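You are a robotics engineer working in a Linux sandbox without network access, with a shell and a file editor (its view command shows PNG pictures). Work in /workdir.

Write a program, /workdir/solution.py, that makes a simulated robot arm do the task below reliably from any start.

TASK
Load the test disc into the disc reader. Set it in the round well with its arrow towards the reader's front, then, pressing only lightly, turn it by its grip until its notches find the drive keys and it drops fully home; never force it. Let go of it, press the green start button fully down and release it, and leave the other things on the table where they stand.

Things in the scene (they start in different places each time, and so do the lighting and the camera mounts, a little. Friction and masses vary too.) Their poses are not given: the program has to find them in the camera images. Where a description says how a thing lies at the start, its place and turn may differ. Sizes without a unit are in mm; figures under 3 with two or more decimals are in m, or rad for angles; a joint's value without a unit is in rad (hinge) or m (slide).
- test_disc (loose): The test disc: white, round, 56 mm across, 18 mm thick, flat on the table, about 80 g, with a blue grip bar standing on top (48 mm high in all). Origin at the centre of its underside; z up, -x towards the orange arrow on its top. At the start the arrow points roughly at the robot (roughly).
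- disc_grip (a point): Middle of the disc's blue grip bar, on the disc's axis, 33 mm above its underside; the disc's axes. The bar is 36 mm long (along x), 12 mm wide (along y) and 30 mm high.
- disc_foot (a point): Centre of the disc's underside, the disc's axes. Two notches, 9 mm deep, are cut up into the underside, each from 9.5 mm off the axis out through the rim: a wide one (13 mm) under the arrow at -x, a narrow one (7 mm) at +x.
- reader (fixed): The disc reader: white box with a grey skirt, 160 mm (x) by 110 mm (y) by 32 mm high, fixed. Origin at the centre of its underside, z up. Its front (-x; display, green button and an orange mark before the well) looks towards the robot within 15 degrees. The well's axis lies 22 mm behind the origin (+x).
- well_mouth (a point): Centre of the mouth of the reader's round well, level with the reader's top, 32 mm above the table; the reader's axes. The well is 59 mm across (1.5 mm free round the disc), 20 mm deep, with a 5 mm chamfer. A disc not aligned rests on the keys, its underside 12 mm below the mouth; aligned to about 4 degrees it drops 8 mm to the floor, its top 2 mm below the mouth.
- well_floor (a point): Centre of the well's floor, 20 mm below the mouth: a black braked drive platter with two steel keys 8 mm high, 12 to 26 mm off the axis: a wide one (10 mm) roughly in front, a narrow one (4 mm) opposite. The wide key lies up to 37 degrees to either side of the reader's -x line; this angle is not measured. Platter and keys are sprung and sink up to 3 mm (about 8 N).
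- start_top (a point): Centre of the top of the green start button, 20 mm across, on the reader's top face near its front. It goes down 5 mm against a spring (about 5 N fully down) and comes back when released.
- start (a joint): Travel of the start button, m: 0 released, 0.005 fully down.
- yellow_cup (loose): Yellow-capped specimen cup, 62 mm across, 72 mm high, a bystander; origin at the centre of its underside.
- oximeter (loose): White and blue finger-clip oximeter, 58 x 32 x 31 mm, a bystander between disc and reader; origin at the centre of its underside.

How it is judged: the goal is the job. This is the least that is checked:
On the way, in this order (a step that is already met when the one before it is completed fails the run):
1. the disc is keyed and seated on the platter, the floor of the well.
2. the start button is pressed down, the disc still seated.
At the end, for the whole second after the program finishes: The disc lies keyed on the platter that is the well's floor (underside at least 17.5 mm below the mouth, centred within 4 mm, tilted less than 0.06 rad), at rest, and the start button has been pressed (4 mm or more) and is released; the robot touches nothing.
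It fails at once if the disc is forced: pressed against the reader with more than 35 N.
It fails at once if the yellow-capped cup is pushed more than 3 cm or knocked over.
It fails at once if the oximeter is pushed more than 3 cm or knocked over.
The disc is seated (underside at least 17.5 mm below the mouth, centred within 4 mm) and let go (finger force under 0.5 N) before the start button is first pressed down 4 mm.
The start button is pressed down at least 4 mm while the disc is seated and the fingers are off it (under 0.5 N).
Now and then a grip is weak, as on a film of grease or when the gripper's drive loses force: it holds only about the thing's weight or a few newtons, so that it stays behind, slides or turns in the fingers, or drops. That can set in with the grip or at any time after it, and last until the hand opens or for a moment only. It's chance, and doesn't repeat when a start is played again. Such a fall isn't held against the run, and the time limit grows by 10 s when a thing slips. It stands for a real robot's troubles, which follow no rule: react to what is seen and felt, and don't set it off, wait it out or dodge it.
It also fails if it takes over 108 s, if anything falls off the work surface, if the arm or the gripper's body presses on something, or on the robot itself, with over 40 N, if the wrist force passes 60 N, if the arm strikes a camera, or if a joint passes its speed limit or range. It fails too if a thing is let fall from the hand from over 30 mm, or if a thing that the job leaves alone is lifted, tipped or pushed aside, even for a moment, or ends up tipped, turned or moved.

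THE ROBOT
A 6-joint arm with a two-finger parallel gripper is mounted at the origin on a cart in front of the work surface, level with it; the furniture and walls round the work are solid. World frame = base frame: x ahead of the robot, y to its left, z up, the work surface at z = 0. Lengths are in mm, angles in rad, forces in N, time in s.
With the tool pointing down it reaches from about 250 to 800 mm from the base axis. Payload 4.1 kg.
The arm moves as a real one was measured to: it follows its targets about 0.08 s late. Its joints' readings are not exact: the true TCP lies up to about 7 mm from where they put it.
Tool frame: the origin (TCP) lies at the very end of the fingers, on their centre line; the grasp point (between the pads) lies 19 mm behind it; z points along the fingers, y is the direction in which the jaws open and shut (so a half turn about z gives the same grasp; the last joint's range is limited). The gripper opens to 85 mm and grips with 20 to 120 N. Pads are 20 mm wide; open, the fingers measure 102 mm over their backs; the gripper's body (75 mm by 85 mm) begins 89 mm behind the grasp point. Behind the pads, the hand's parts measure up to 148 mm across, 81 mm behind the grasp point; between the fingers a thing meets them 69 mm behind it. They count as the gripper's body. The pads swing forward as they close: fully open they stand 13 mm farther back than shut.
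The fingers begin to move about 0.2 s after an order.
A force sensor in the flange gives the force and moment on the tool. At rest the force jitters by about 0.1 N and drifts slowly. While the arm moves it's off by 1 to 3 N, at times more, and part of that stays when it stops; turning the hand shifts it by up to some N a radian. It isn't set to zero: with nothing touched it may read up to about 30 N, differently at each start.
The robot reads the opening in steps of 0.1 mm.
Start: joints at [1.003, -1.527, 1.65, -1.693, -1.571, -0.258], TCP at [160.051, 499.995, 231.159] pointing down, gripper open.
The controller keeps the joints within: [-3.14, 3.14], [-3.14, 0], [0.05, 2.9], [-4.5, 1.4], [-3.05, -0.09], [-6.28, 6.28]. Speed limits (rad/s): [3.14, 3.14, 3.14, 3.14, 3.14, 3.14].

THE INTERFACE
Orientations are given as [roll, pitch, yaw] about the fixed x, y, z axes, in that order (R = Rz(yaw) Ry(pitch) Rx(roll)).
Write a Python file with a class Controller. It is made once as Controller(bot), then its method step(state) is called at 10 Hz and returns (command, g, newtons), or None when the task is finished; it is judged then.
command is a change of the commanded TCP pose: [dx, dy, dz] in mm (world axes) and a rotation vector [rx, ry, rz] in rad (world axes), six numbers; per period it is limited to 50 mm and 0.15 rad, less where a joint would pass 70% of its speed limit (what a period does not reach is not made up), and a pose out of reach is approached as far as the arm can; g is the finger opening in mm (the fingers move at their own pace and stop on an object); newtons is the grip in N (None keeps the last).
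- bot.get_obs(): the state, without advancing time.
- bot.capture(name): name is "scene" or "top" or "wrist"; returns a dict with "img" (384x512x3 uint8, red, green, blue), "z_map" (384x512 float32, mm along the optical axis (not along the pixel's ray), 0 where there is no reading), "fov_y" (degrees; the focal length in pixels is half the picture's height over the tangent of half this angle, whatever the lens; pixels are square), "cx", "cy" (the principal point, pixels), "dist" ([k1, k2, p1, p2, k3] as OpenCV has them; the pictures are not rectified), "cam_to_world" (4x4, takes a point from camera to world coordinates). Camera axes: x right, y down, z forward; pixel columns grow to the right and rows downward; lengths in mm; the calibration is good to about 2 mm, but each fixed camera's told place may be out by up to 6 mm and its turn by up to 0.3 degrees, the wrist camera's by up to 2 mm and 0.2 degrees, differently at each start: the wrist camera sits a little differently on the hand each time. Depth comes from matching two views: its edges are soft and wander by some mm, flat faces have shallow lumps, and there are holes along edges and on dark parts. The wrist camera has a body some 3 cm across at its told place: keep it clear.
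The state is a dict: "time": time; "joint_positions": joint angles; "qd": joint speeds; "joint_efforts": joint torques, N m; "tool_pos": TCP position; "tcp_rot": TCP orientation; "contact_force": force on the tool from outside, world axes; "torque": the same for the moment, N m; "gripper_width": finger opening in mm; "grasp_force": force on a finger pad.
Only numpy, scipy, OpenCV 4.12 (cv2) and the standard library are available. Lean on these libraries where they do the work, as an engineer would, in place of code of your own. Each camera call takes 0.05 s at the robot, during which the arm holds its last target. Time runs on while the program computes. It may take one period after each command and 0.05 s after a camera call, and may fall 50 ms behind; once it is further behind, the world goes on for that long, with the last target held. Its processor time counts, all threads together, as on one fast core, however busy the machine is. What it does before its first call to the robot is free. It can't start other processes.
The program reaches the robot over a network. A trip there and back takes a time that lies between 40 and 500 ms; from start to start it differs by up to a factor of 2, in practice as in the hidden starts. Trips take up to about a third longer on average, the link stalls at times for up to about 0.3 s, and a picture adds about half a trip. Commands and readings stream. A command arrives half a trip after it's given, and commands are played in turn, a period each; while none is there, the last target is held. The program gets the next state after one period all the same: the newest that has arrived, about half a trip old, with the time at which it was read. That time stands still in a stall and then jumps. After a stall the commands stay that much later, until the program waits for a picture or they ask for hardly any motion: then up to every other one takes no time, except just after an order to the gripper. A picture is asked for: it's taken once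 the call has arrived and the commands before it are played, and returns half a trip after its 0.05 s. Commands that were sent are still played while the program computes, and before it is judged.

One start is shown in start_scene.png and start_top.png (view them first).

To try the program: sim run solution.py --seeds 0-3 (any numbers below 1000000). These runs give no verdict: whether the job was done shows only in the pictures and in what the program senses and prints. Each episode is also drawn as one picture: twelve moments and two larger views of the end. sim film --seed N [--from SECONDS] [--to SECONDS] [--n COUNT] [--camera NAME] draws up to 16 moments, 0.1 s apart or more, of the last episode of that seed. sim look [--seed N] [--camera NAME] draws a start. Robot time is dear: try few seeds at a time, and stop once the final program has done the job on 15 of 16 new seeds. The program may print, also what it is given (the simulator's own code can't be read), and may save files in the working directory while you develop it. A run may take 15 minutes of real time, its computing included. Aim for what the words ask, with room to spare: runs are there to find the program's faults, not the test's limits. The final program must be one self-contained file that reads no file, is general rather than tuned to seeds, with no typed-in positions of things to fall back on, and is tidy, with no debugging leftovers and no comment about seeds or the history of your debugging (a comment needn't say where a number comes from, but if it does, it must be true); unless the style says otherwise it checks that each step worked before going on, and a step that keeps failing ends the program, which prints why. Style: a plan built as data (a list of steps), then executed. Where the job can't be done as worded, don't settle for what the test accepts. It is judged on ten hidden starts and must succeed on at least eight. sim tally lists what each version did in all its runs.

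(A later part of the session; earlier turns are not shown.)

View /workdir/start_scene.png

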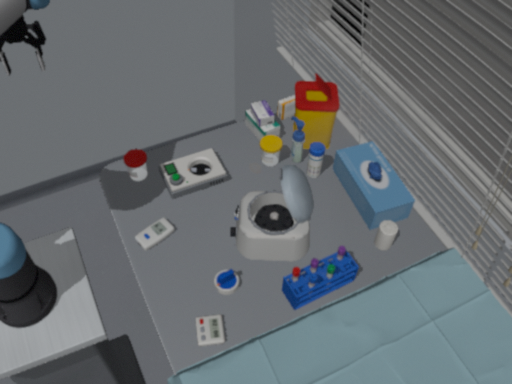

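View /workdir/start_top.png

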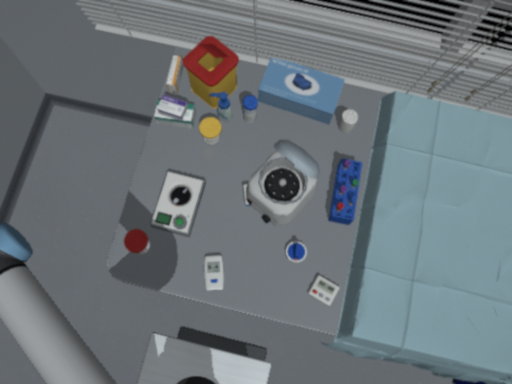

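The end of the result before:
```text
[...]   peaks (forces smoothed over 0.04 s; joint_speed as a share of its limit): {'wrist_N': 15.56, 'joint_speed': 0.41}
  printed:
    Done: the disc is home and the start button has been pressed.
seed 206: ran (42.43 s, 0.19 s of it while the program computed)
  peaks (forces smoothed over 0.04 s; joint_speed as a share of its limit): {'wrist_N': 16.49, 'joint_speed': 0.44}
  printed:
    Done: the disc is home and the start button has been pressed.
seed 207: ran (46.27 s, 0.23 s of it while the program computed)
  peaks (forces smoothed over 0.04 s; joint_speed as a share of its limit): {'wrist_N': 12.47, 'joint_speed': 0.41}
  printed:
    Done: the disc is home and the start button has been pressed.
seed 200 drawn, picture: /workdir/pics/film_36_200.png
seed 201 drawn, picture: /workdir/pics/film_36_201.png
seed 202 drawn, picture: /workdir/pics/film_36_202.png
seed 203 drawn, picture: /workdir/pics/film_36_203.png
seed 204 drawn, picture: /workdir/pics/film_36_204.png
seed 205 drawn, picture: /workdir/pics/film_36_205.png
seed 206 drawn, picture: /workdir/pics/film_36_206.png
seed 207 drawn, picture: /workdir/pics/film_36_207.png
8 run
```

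```bash
cd /workdir; sim run solution.py --seeds 208-215 | grep -v "printed"; sim film --seed 204 --from 13.5 --to 21 --n 12 --camera wrist
```

View /workdir/pics/film_36_204.png

```text
seed 208: ran (66.05 s, 0.28 s of it while the program computed)
  peaks (forces smoothed over 0.04 s; joint_speed as a share of its limit): {'wrist_N': 13.64, 'joint_speed': 0.42}
    15.4 s, lift the disc: the disc slipped out of the fingers
    23.7 s, lift the disc: the disc slipped out of the fingers
    Done: the disc is home and the start button has been pressed.
seed 209: ran (41.37 s, 0.17 s of it while the program computed)
  peaks (forces smoothed over 0.04 s; joint_speed as a share of its limit): {'wrist_N': 13.26, 'joint_speed': 0.44}
    Done: the disc is home and the start button has been pressed.
seed 210: ran (65.5 s, 0.17 s of it while the program computed)
  peaks (forces smoothed over 0.04 s; joint_speed as a share of its limit): {'wrist_N': 14.55, 'joint_speed': 0.45}
    15.9 s, lift the disc: the disc slipped out of the fingers
    27.6 s, lift the disc: the disc sits badly in the fingers
    Done: the disc is home and the start button has been pressed.
seed 211: ran (42.52 s, 0.14 s of it while the program computed)
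  peaks (forces smoothed over 0.04 s; joint_speed as a share of its limit): {'wrist_N': 12.74, 'joint_speed': 0.42}
    Done: the disc is home and the start button has been pressed.
seed 212: ran (49.36 s, 0.16 s of it while the program computed)
  peaks (forces smoothed over 0.04 s; joint_speed as a share of its limit): {'wrist_N': 18.32, 'joint_speed': 0.46}
    13.9 s, lift the disc: the disc slipped out of the fingers
    Done: the disc is home and the start button has been pressed.
seed 213: ran (40.28 s, 0.18 s of it while the program computed)
  peaks (forces smoothed over 0.04 s; joint_speed as a share of its limit): {'wrist_N': 12.83, 'joint_speed': 0.41}
    Done: the disc is home and the start button has been pressed.
seed 214: ran (81.6 s, 0.28 s of it while the program computed)
  peaks (forces smoothed over 0.04 s; joint_speed as a share of its limit): {'wrist_N': 18.08, 'joint_speed': 0.5}
    15.7 s, grip the disc: the fingers did not close on the bar
    24.9 s, grip the disc: the fingers did not close on the bar
    35.5 s, lift the disc: the disc slipped out of the fingers
    47.5 s, lift the disc: the disc sits badly in the fingers
    Done: the disc is home and the start button has been pressed.
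seed 215: ran (43.23 s, 0.16 s of it while the program computed)
  peaks (forces smoothed over 0.04 s; joint_speed as a share of its limit): {'wrist_N': 17.19, 'joint_speed': 0.44}
    Done: the disc is home and the start button has been pressed.
seed 208 drawn, picture: /workdir/pics/film_44_208.png
seed 209 drawn, picture: /workdir/pics/film_44_209.png
seed 210 drawn, picture: /workdir/pics/film_44_210.png
seed 211 drawn, picture: /workdir/pics/film_44_211.png
seed 212 drawn, picture: /workdir/pics/film_44_212.png
seed 213 drawn, picture: /workdir/pics/film_44_213.png
seed 214 drawn, picture: /workdir/pics/film_44_214.png
seed 215 drawn, picture: /workdir/pics/film_44_215.png
8 run
picture: /workdir/pics/part_0_204.png
```

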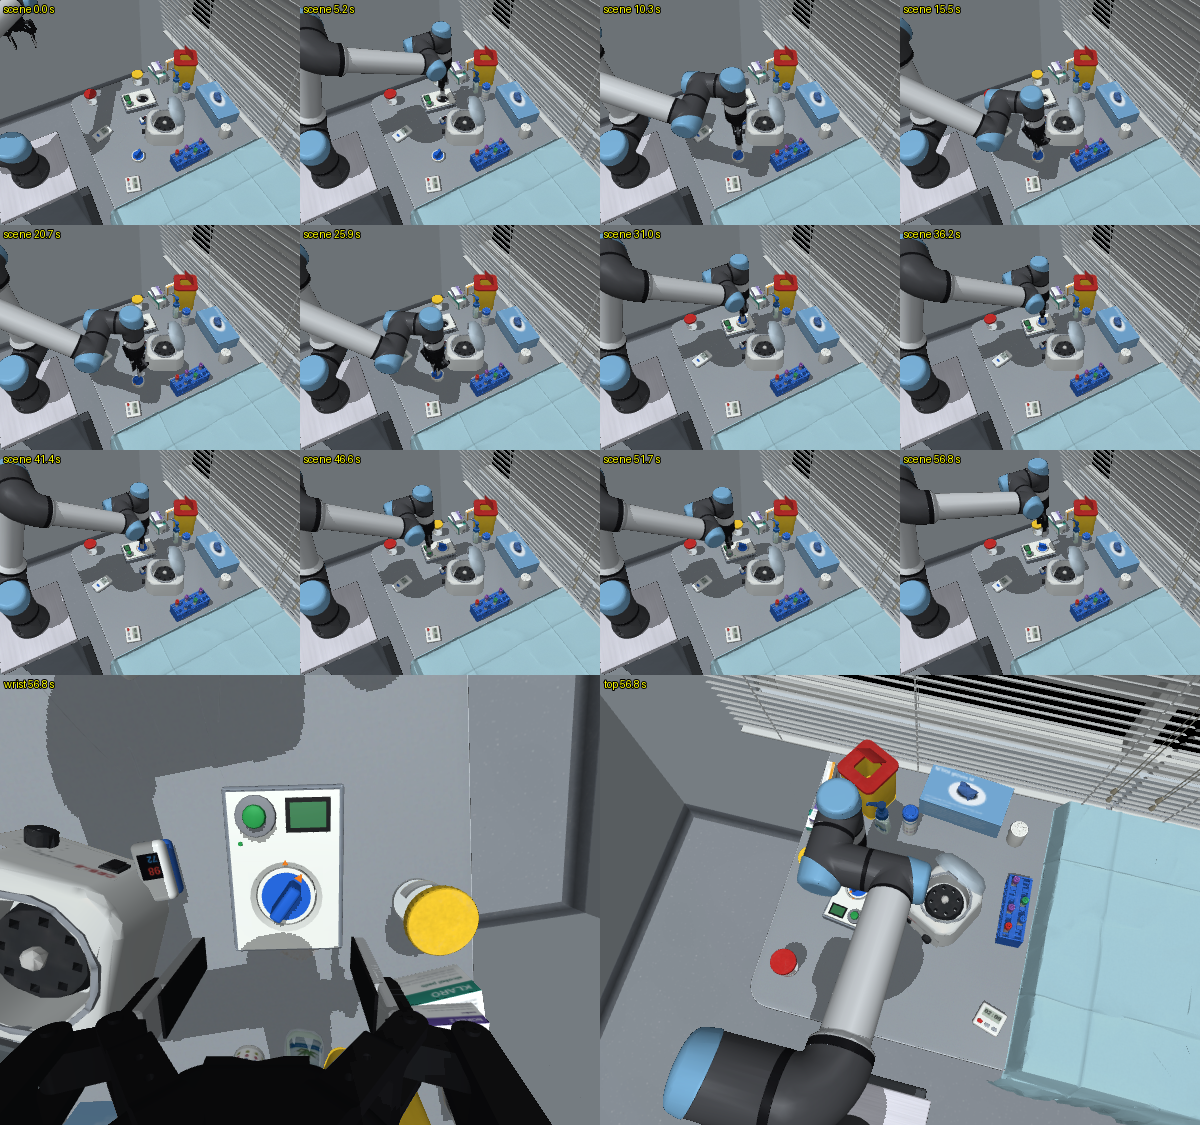

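```bash
cd /workdir; sim film --seed 208 --from 12.5 --to 26 --n 16 --camera wrist; sim film --seed 210 --from 12.5 --to 30 --n 16 --camera wrist; sim film --seed 212 --from 12.4 --to 15.4 --n 8 --camera wrist; sim film --seed 214 --from 13 --to 52 --n 16 --camera wrist; ls pics | grep part
```

View /workdir/pics/part_0_204.png

```text
picture: /workdir/pics/part_1_208.png
picture: /workdir/pics/part_2_210.png
picture: /workdir/pics/part_3_212.png
picture: /workdir/pics/part_4_214.png
part_0_204.png
part_1_208.png
part_2_210.png
part_3_212.png
part_4_214.png
```

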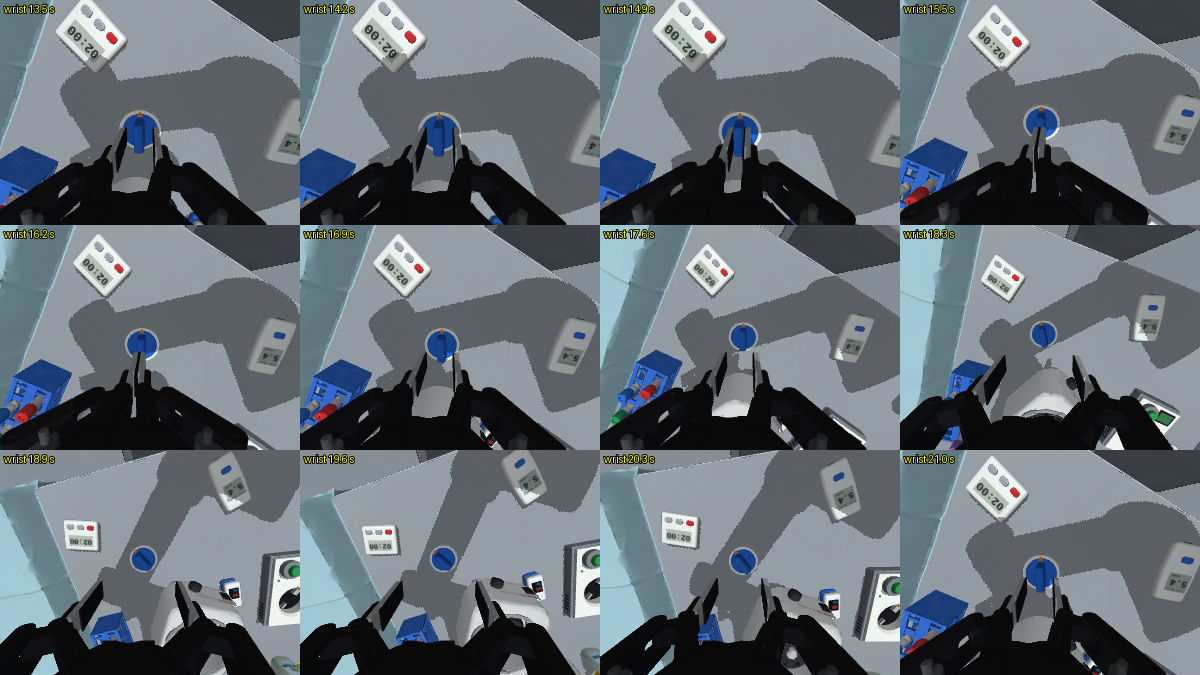

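View /workdir/pics/part_1_208.png

View /workdir/pics/part_2_210.png

View /workdir/pics/part_3_212.png

View /workdir/pics/part_4_214.png

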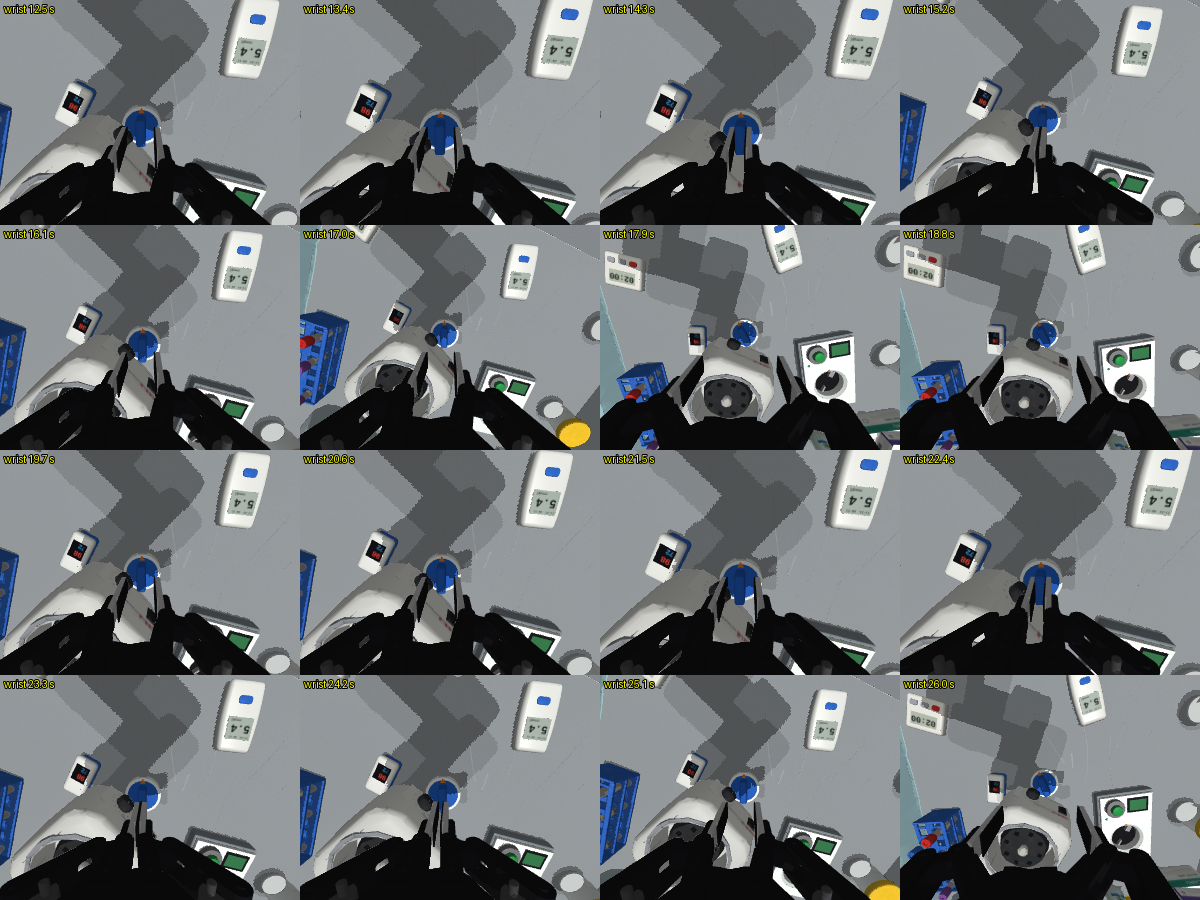

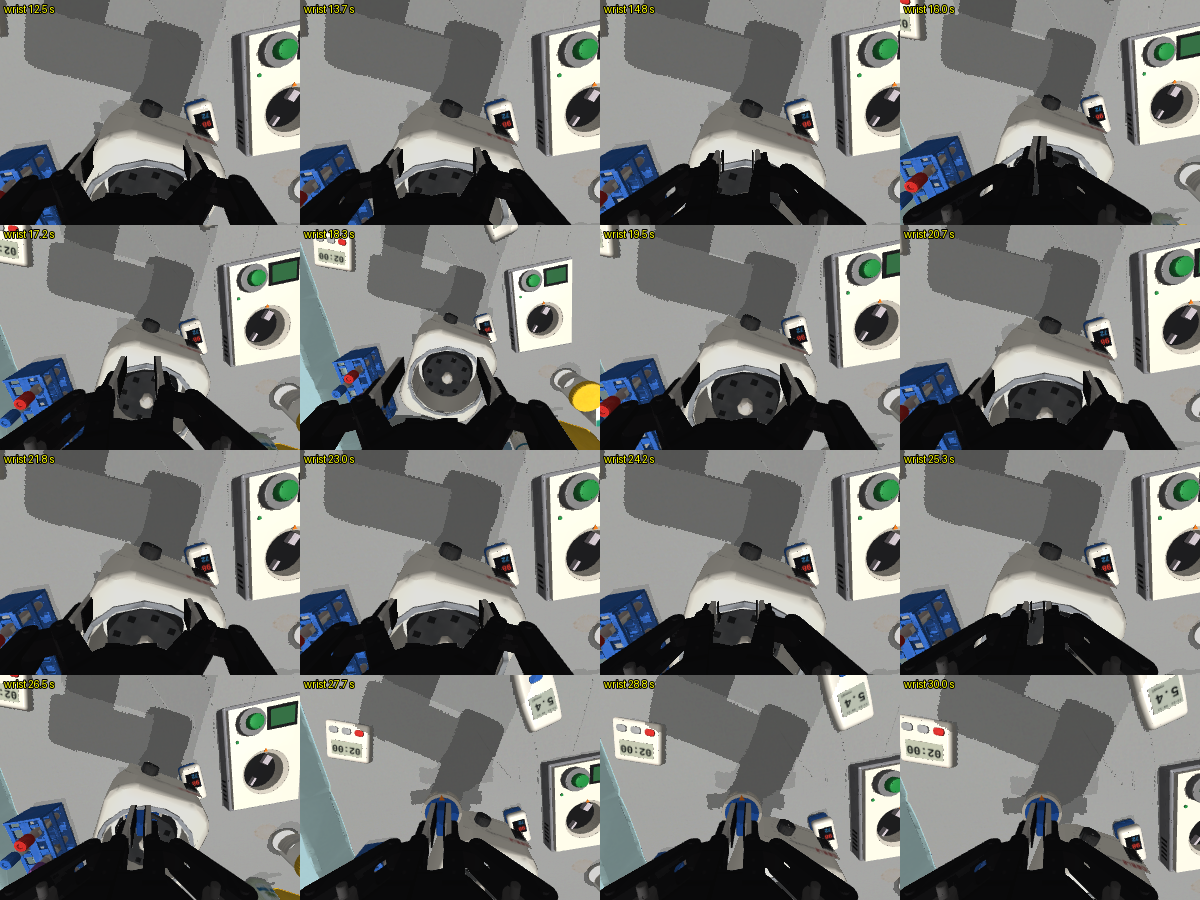

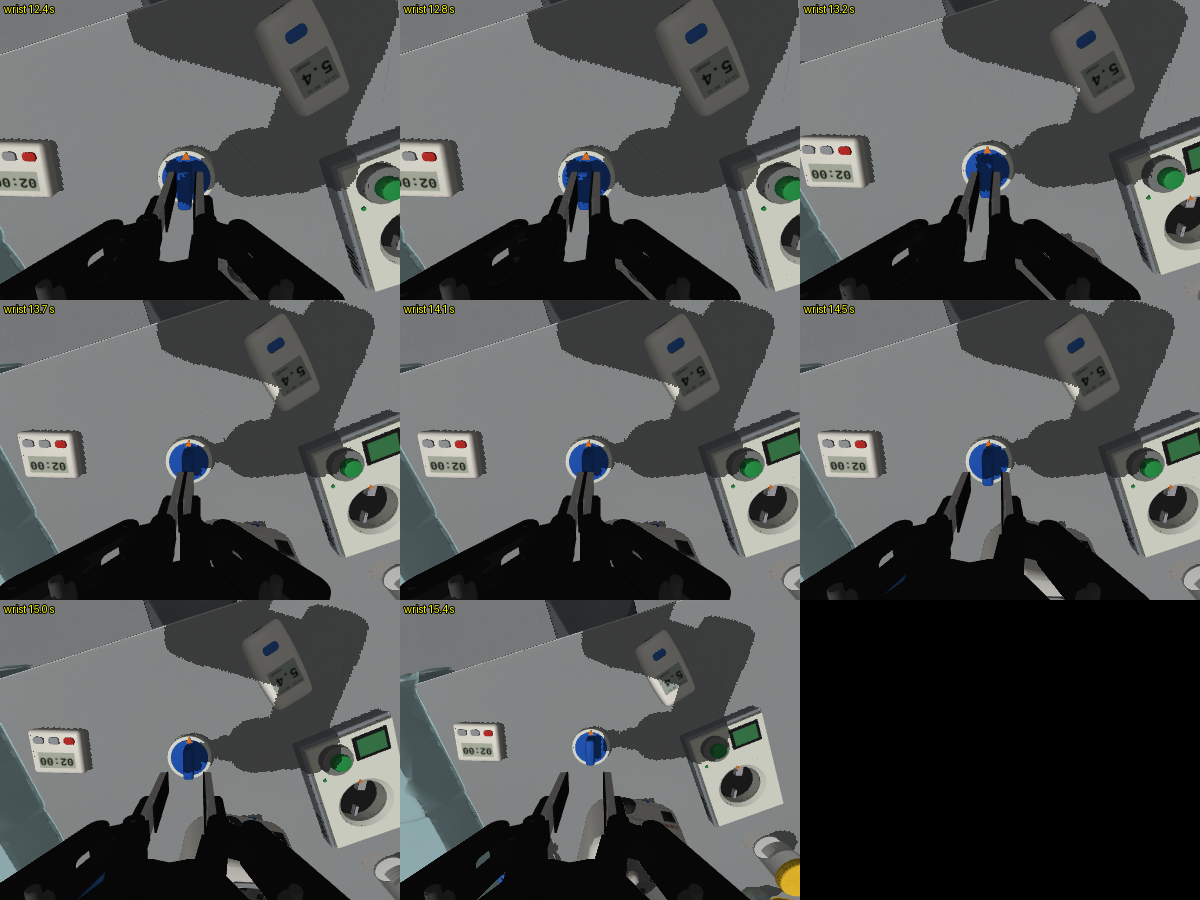

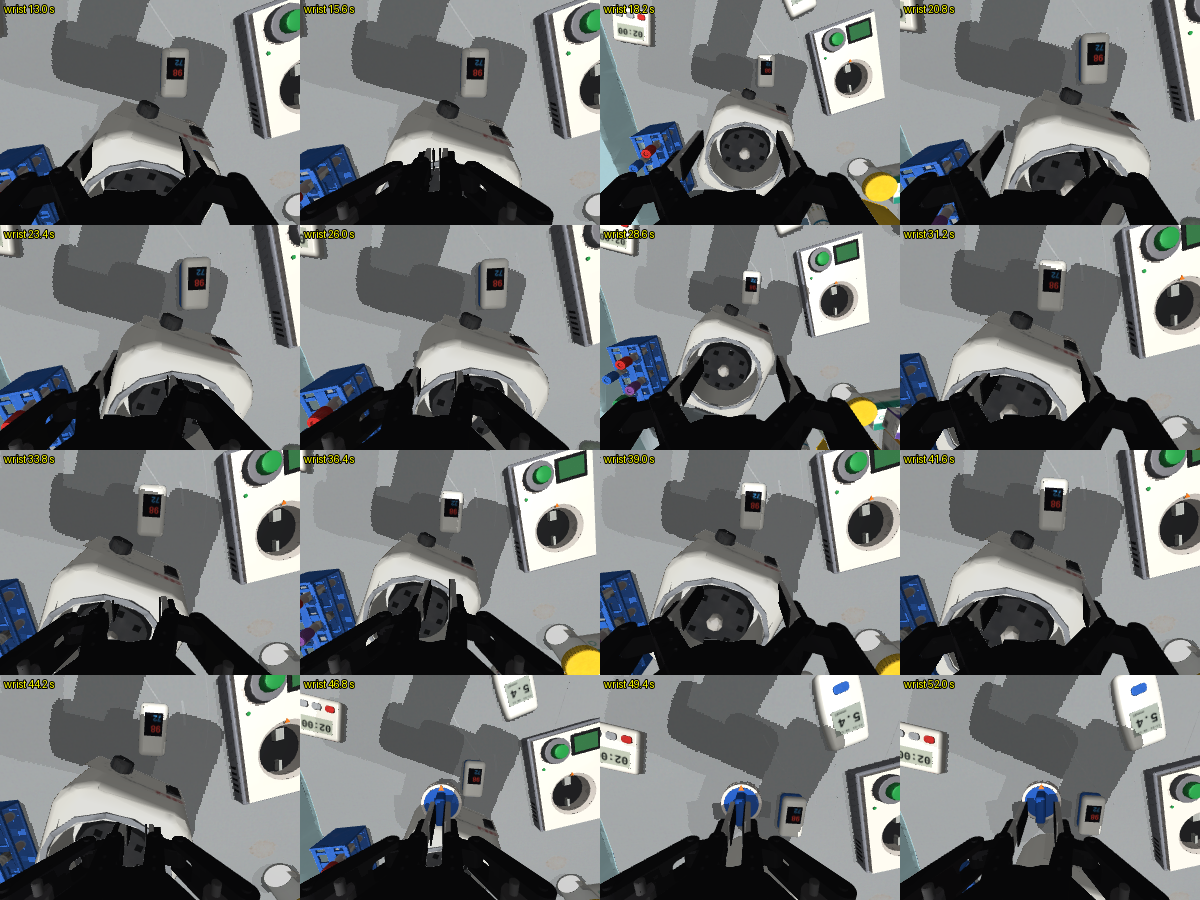

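```bash
cd /workdir; python - <<'E'
import cv2,glob,numpy as np
A=[];B=[]
for s in range(200,216):
    im=cv2.imread(glob.glob(f'pics/film_*_{s}.png')[0])
    a=im[745:1025,100:500].copy();cv2.putText(a,str(s),(3,20),0,.7,(0,255,255),2);A.append(a)
    f=im[60:200,70:220];l=im[510:650,970:1120]
    b=cv2.resize(np.hstack([f,l]),None,fx=1.6,fy=1.6,interpolation=cv2.INTER_CUBIC);cv2.putText(b,str(s),(3,20),0,.7,(0,255,255),2);B.append(b)
g=lambda R:np.vstack([np.hstack(R[k:k+4]) for k in range(0,16,4)])
cv2.imwrite('a.png',g(A));cv2.imwrite('b.png',g(B))
E
sim film --seed 214 --from 0 --to 81 --n 2 --camera top; sim film --seed 200 --from 10 --to 28 --n 8 --camera wrist; sim tally | tail -20
```

View /workdir/a.png

View /workdir/b.png

View /workdir/pics/part_5_214.png

View /workdir/pics/part_6_200.png

```text
picture: /workdir/pics/part_5_214.png
picture: /workdir/pics/part_6_200.png
version 1, cap.py: 6 runs, on seeds 0-5; peak wrist force 0 N, highest fall 0 mm, largest shift of a thing to be left alone 0 mm
version 2, exp1.py: 2 runs, on seeds 0,3; peak wrist force 6 N, highest fall 0 mm, largest shift of a thing to be left alone 0 mm
version 3, dbg.py: 2 runs, on seeds 0-1; peak wrist force 12 N, highest fall 0 mm, largest shift of a thing to be left alone 0 mm
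version 4, dbg.py: 4 runs, on seeds 12,21,24,26; peak wrist force 23 N, highest fall 0 mm, largest shift of a thing to be left alone 0 mm
version 5, dbg.py: 9 runs, on seeds 14,19,24,100-105; peak wrist force 24 N, highest fall 4 mm, largest shift of a thing to be left alone 0 mm
version 6, dbg.py: 2 runs, on seeds 19,102; peak wrist force 16 N, highest fall 0 mm, largest shift of a thing to be left alone 0 mm
version 7, dbg.py: 1 runs, on seeds 104; peak wrist force 17 N, highest fall 28 mm, largest shift of a thing to be left alone 0 mm
version 8, dbg.py: 1 runs, on seeds 105; peak wrist force 12 N, highest fall 4 mm, largest shift of a thing to be left alone 0 mm
version 9, dbg.py: 1 runs, on seeds 103; peak wrist force 15 N, highest fall 0 mm, largest shift of a thing to be left alone 0 mm
version 10, solution.py as it stands: 16 runs, on seeds 200-215; peak wrist force 18 N, highest fall 0 mm, largest shift of a thing to be left alone 0 mm
```

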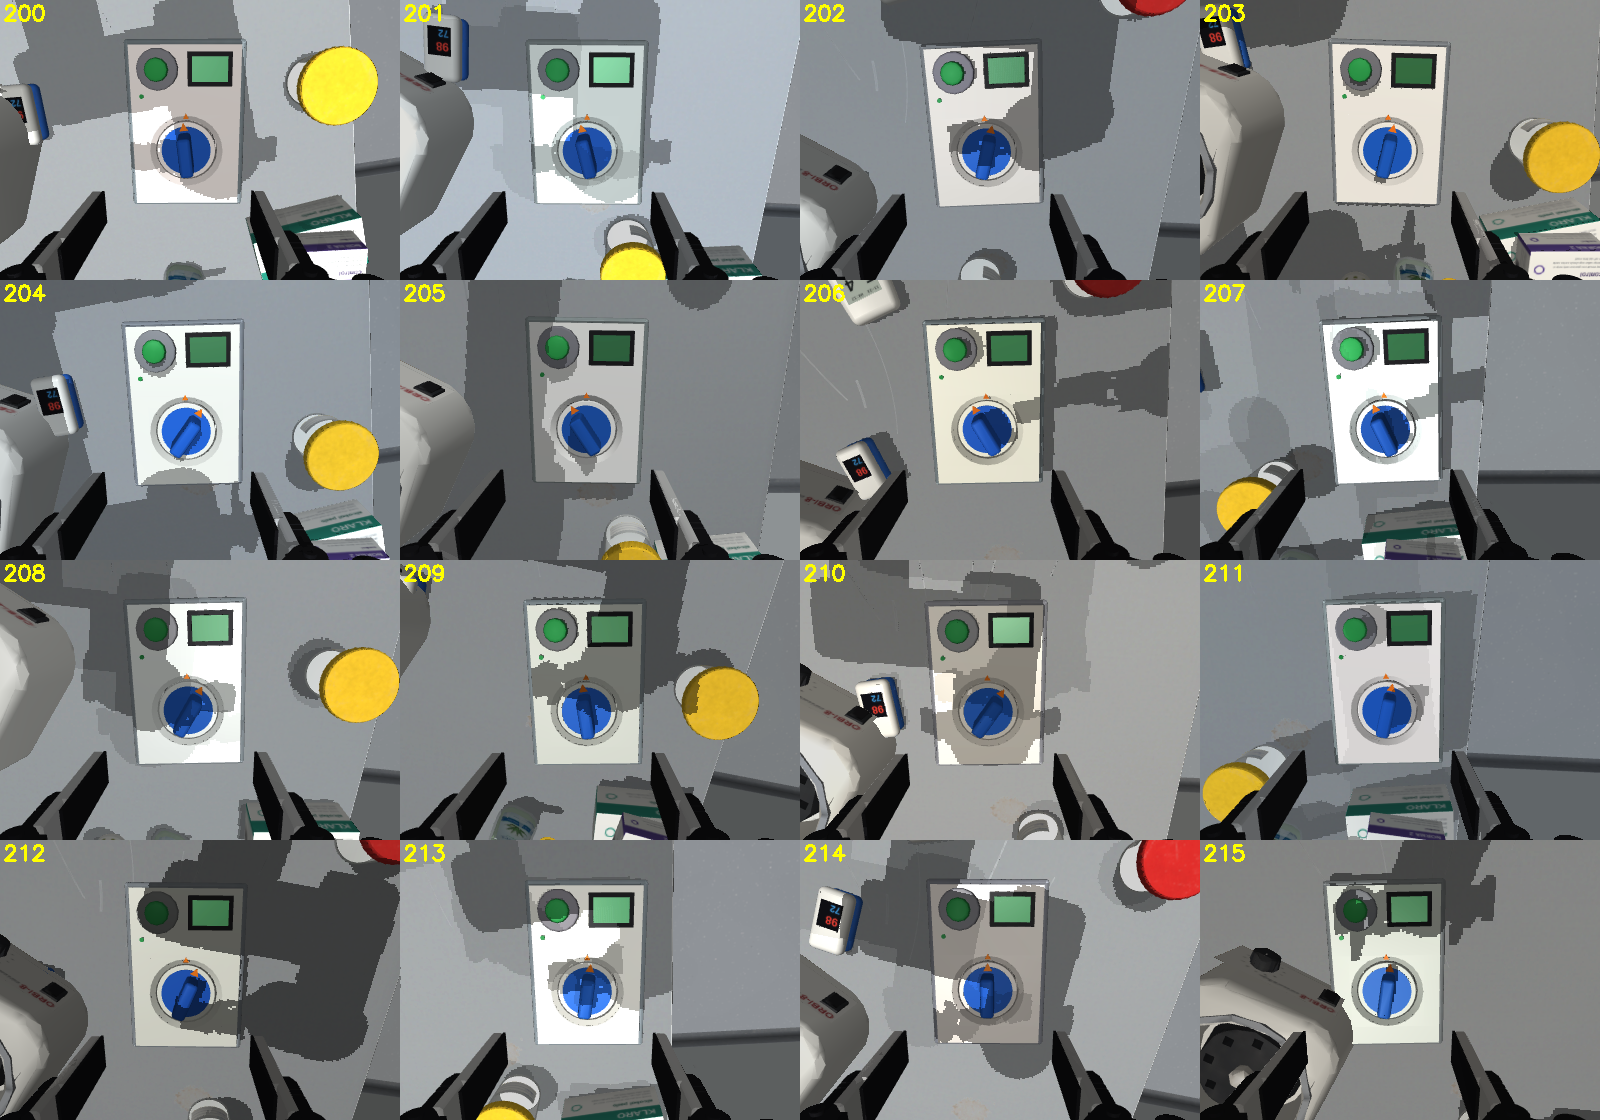

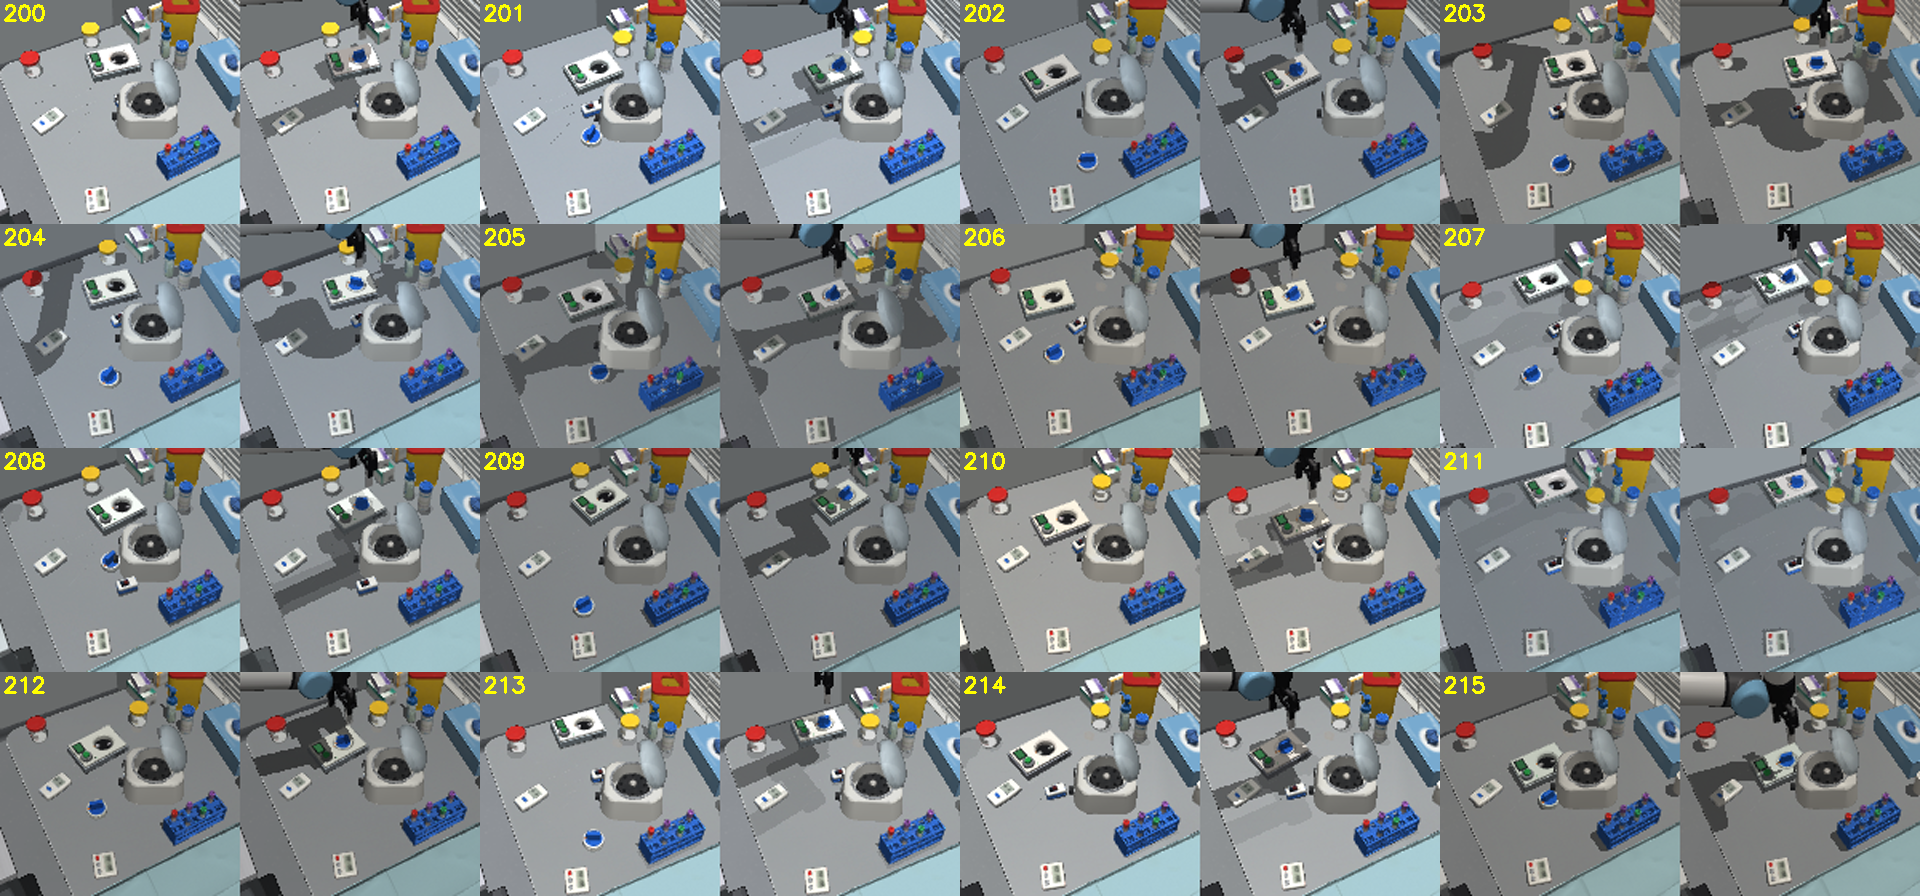

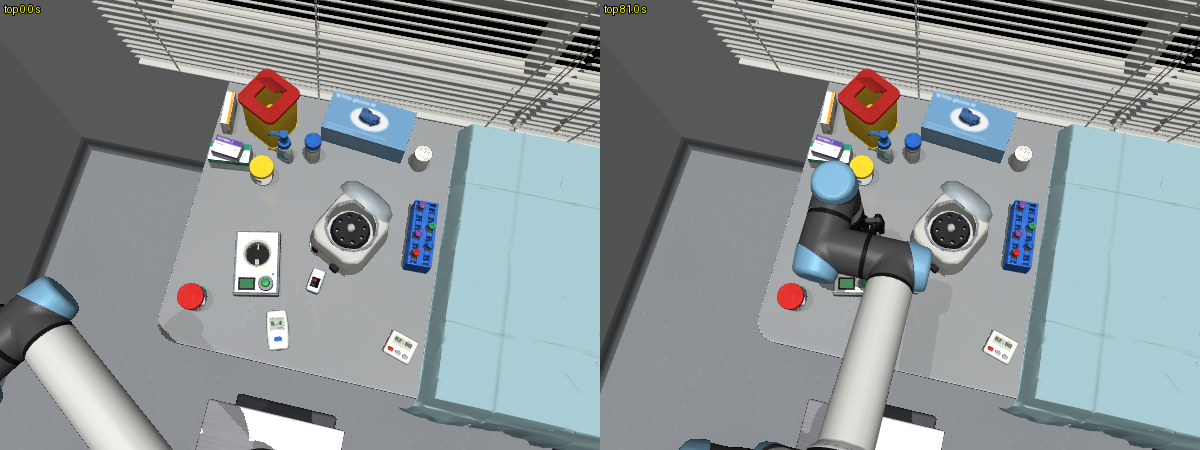

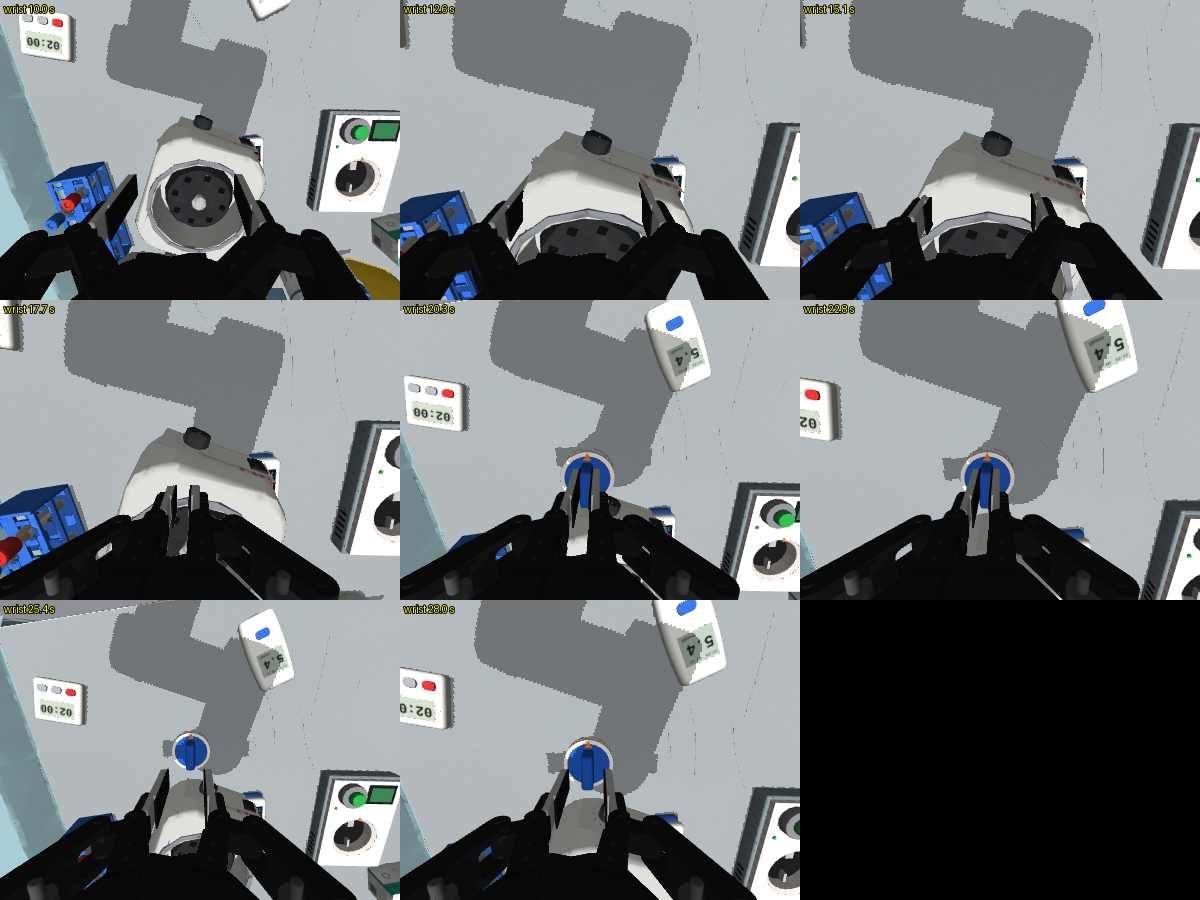

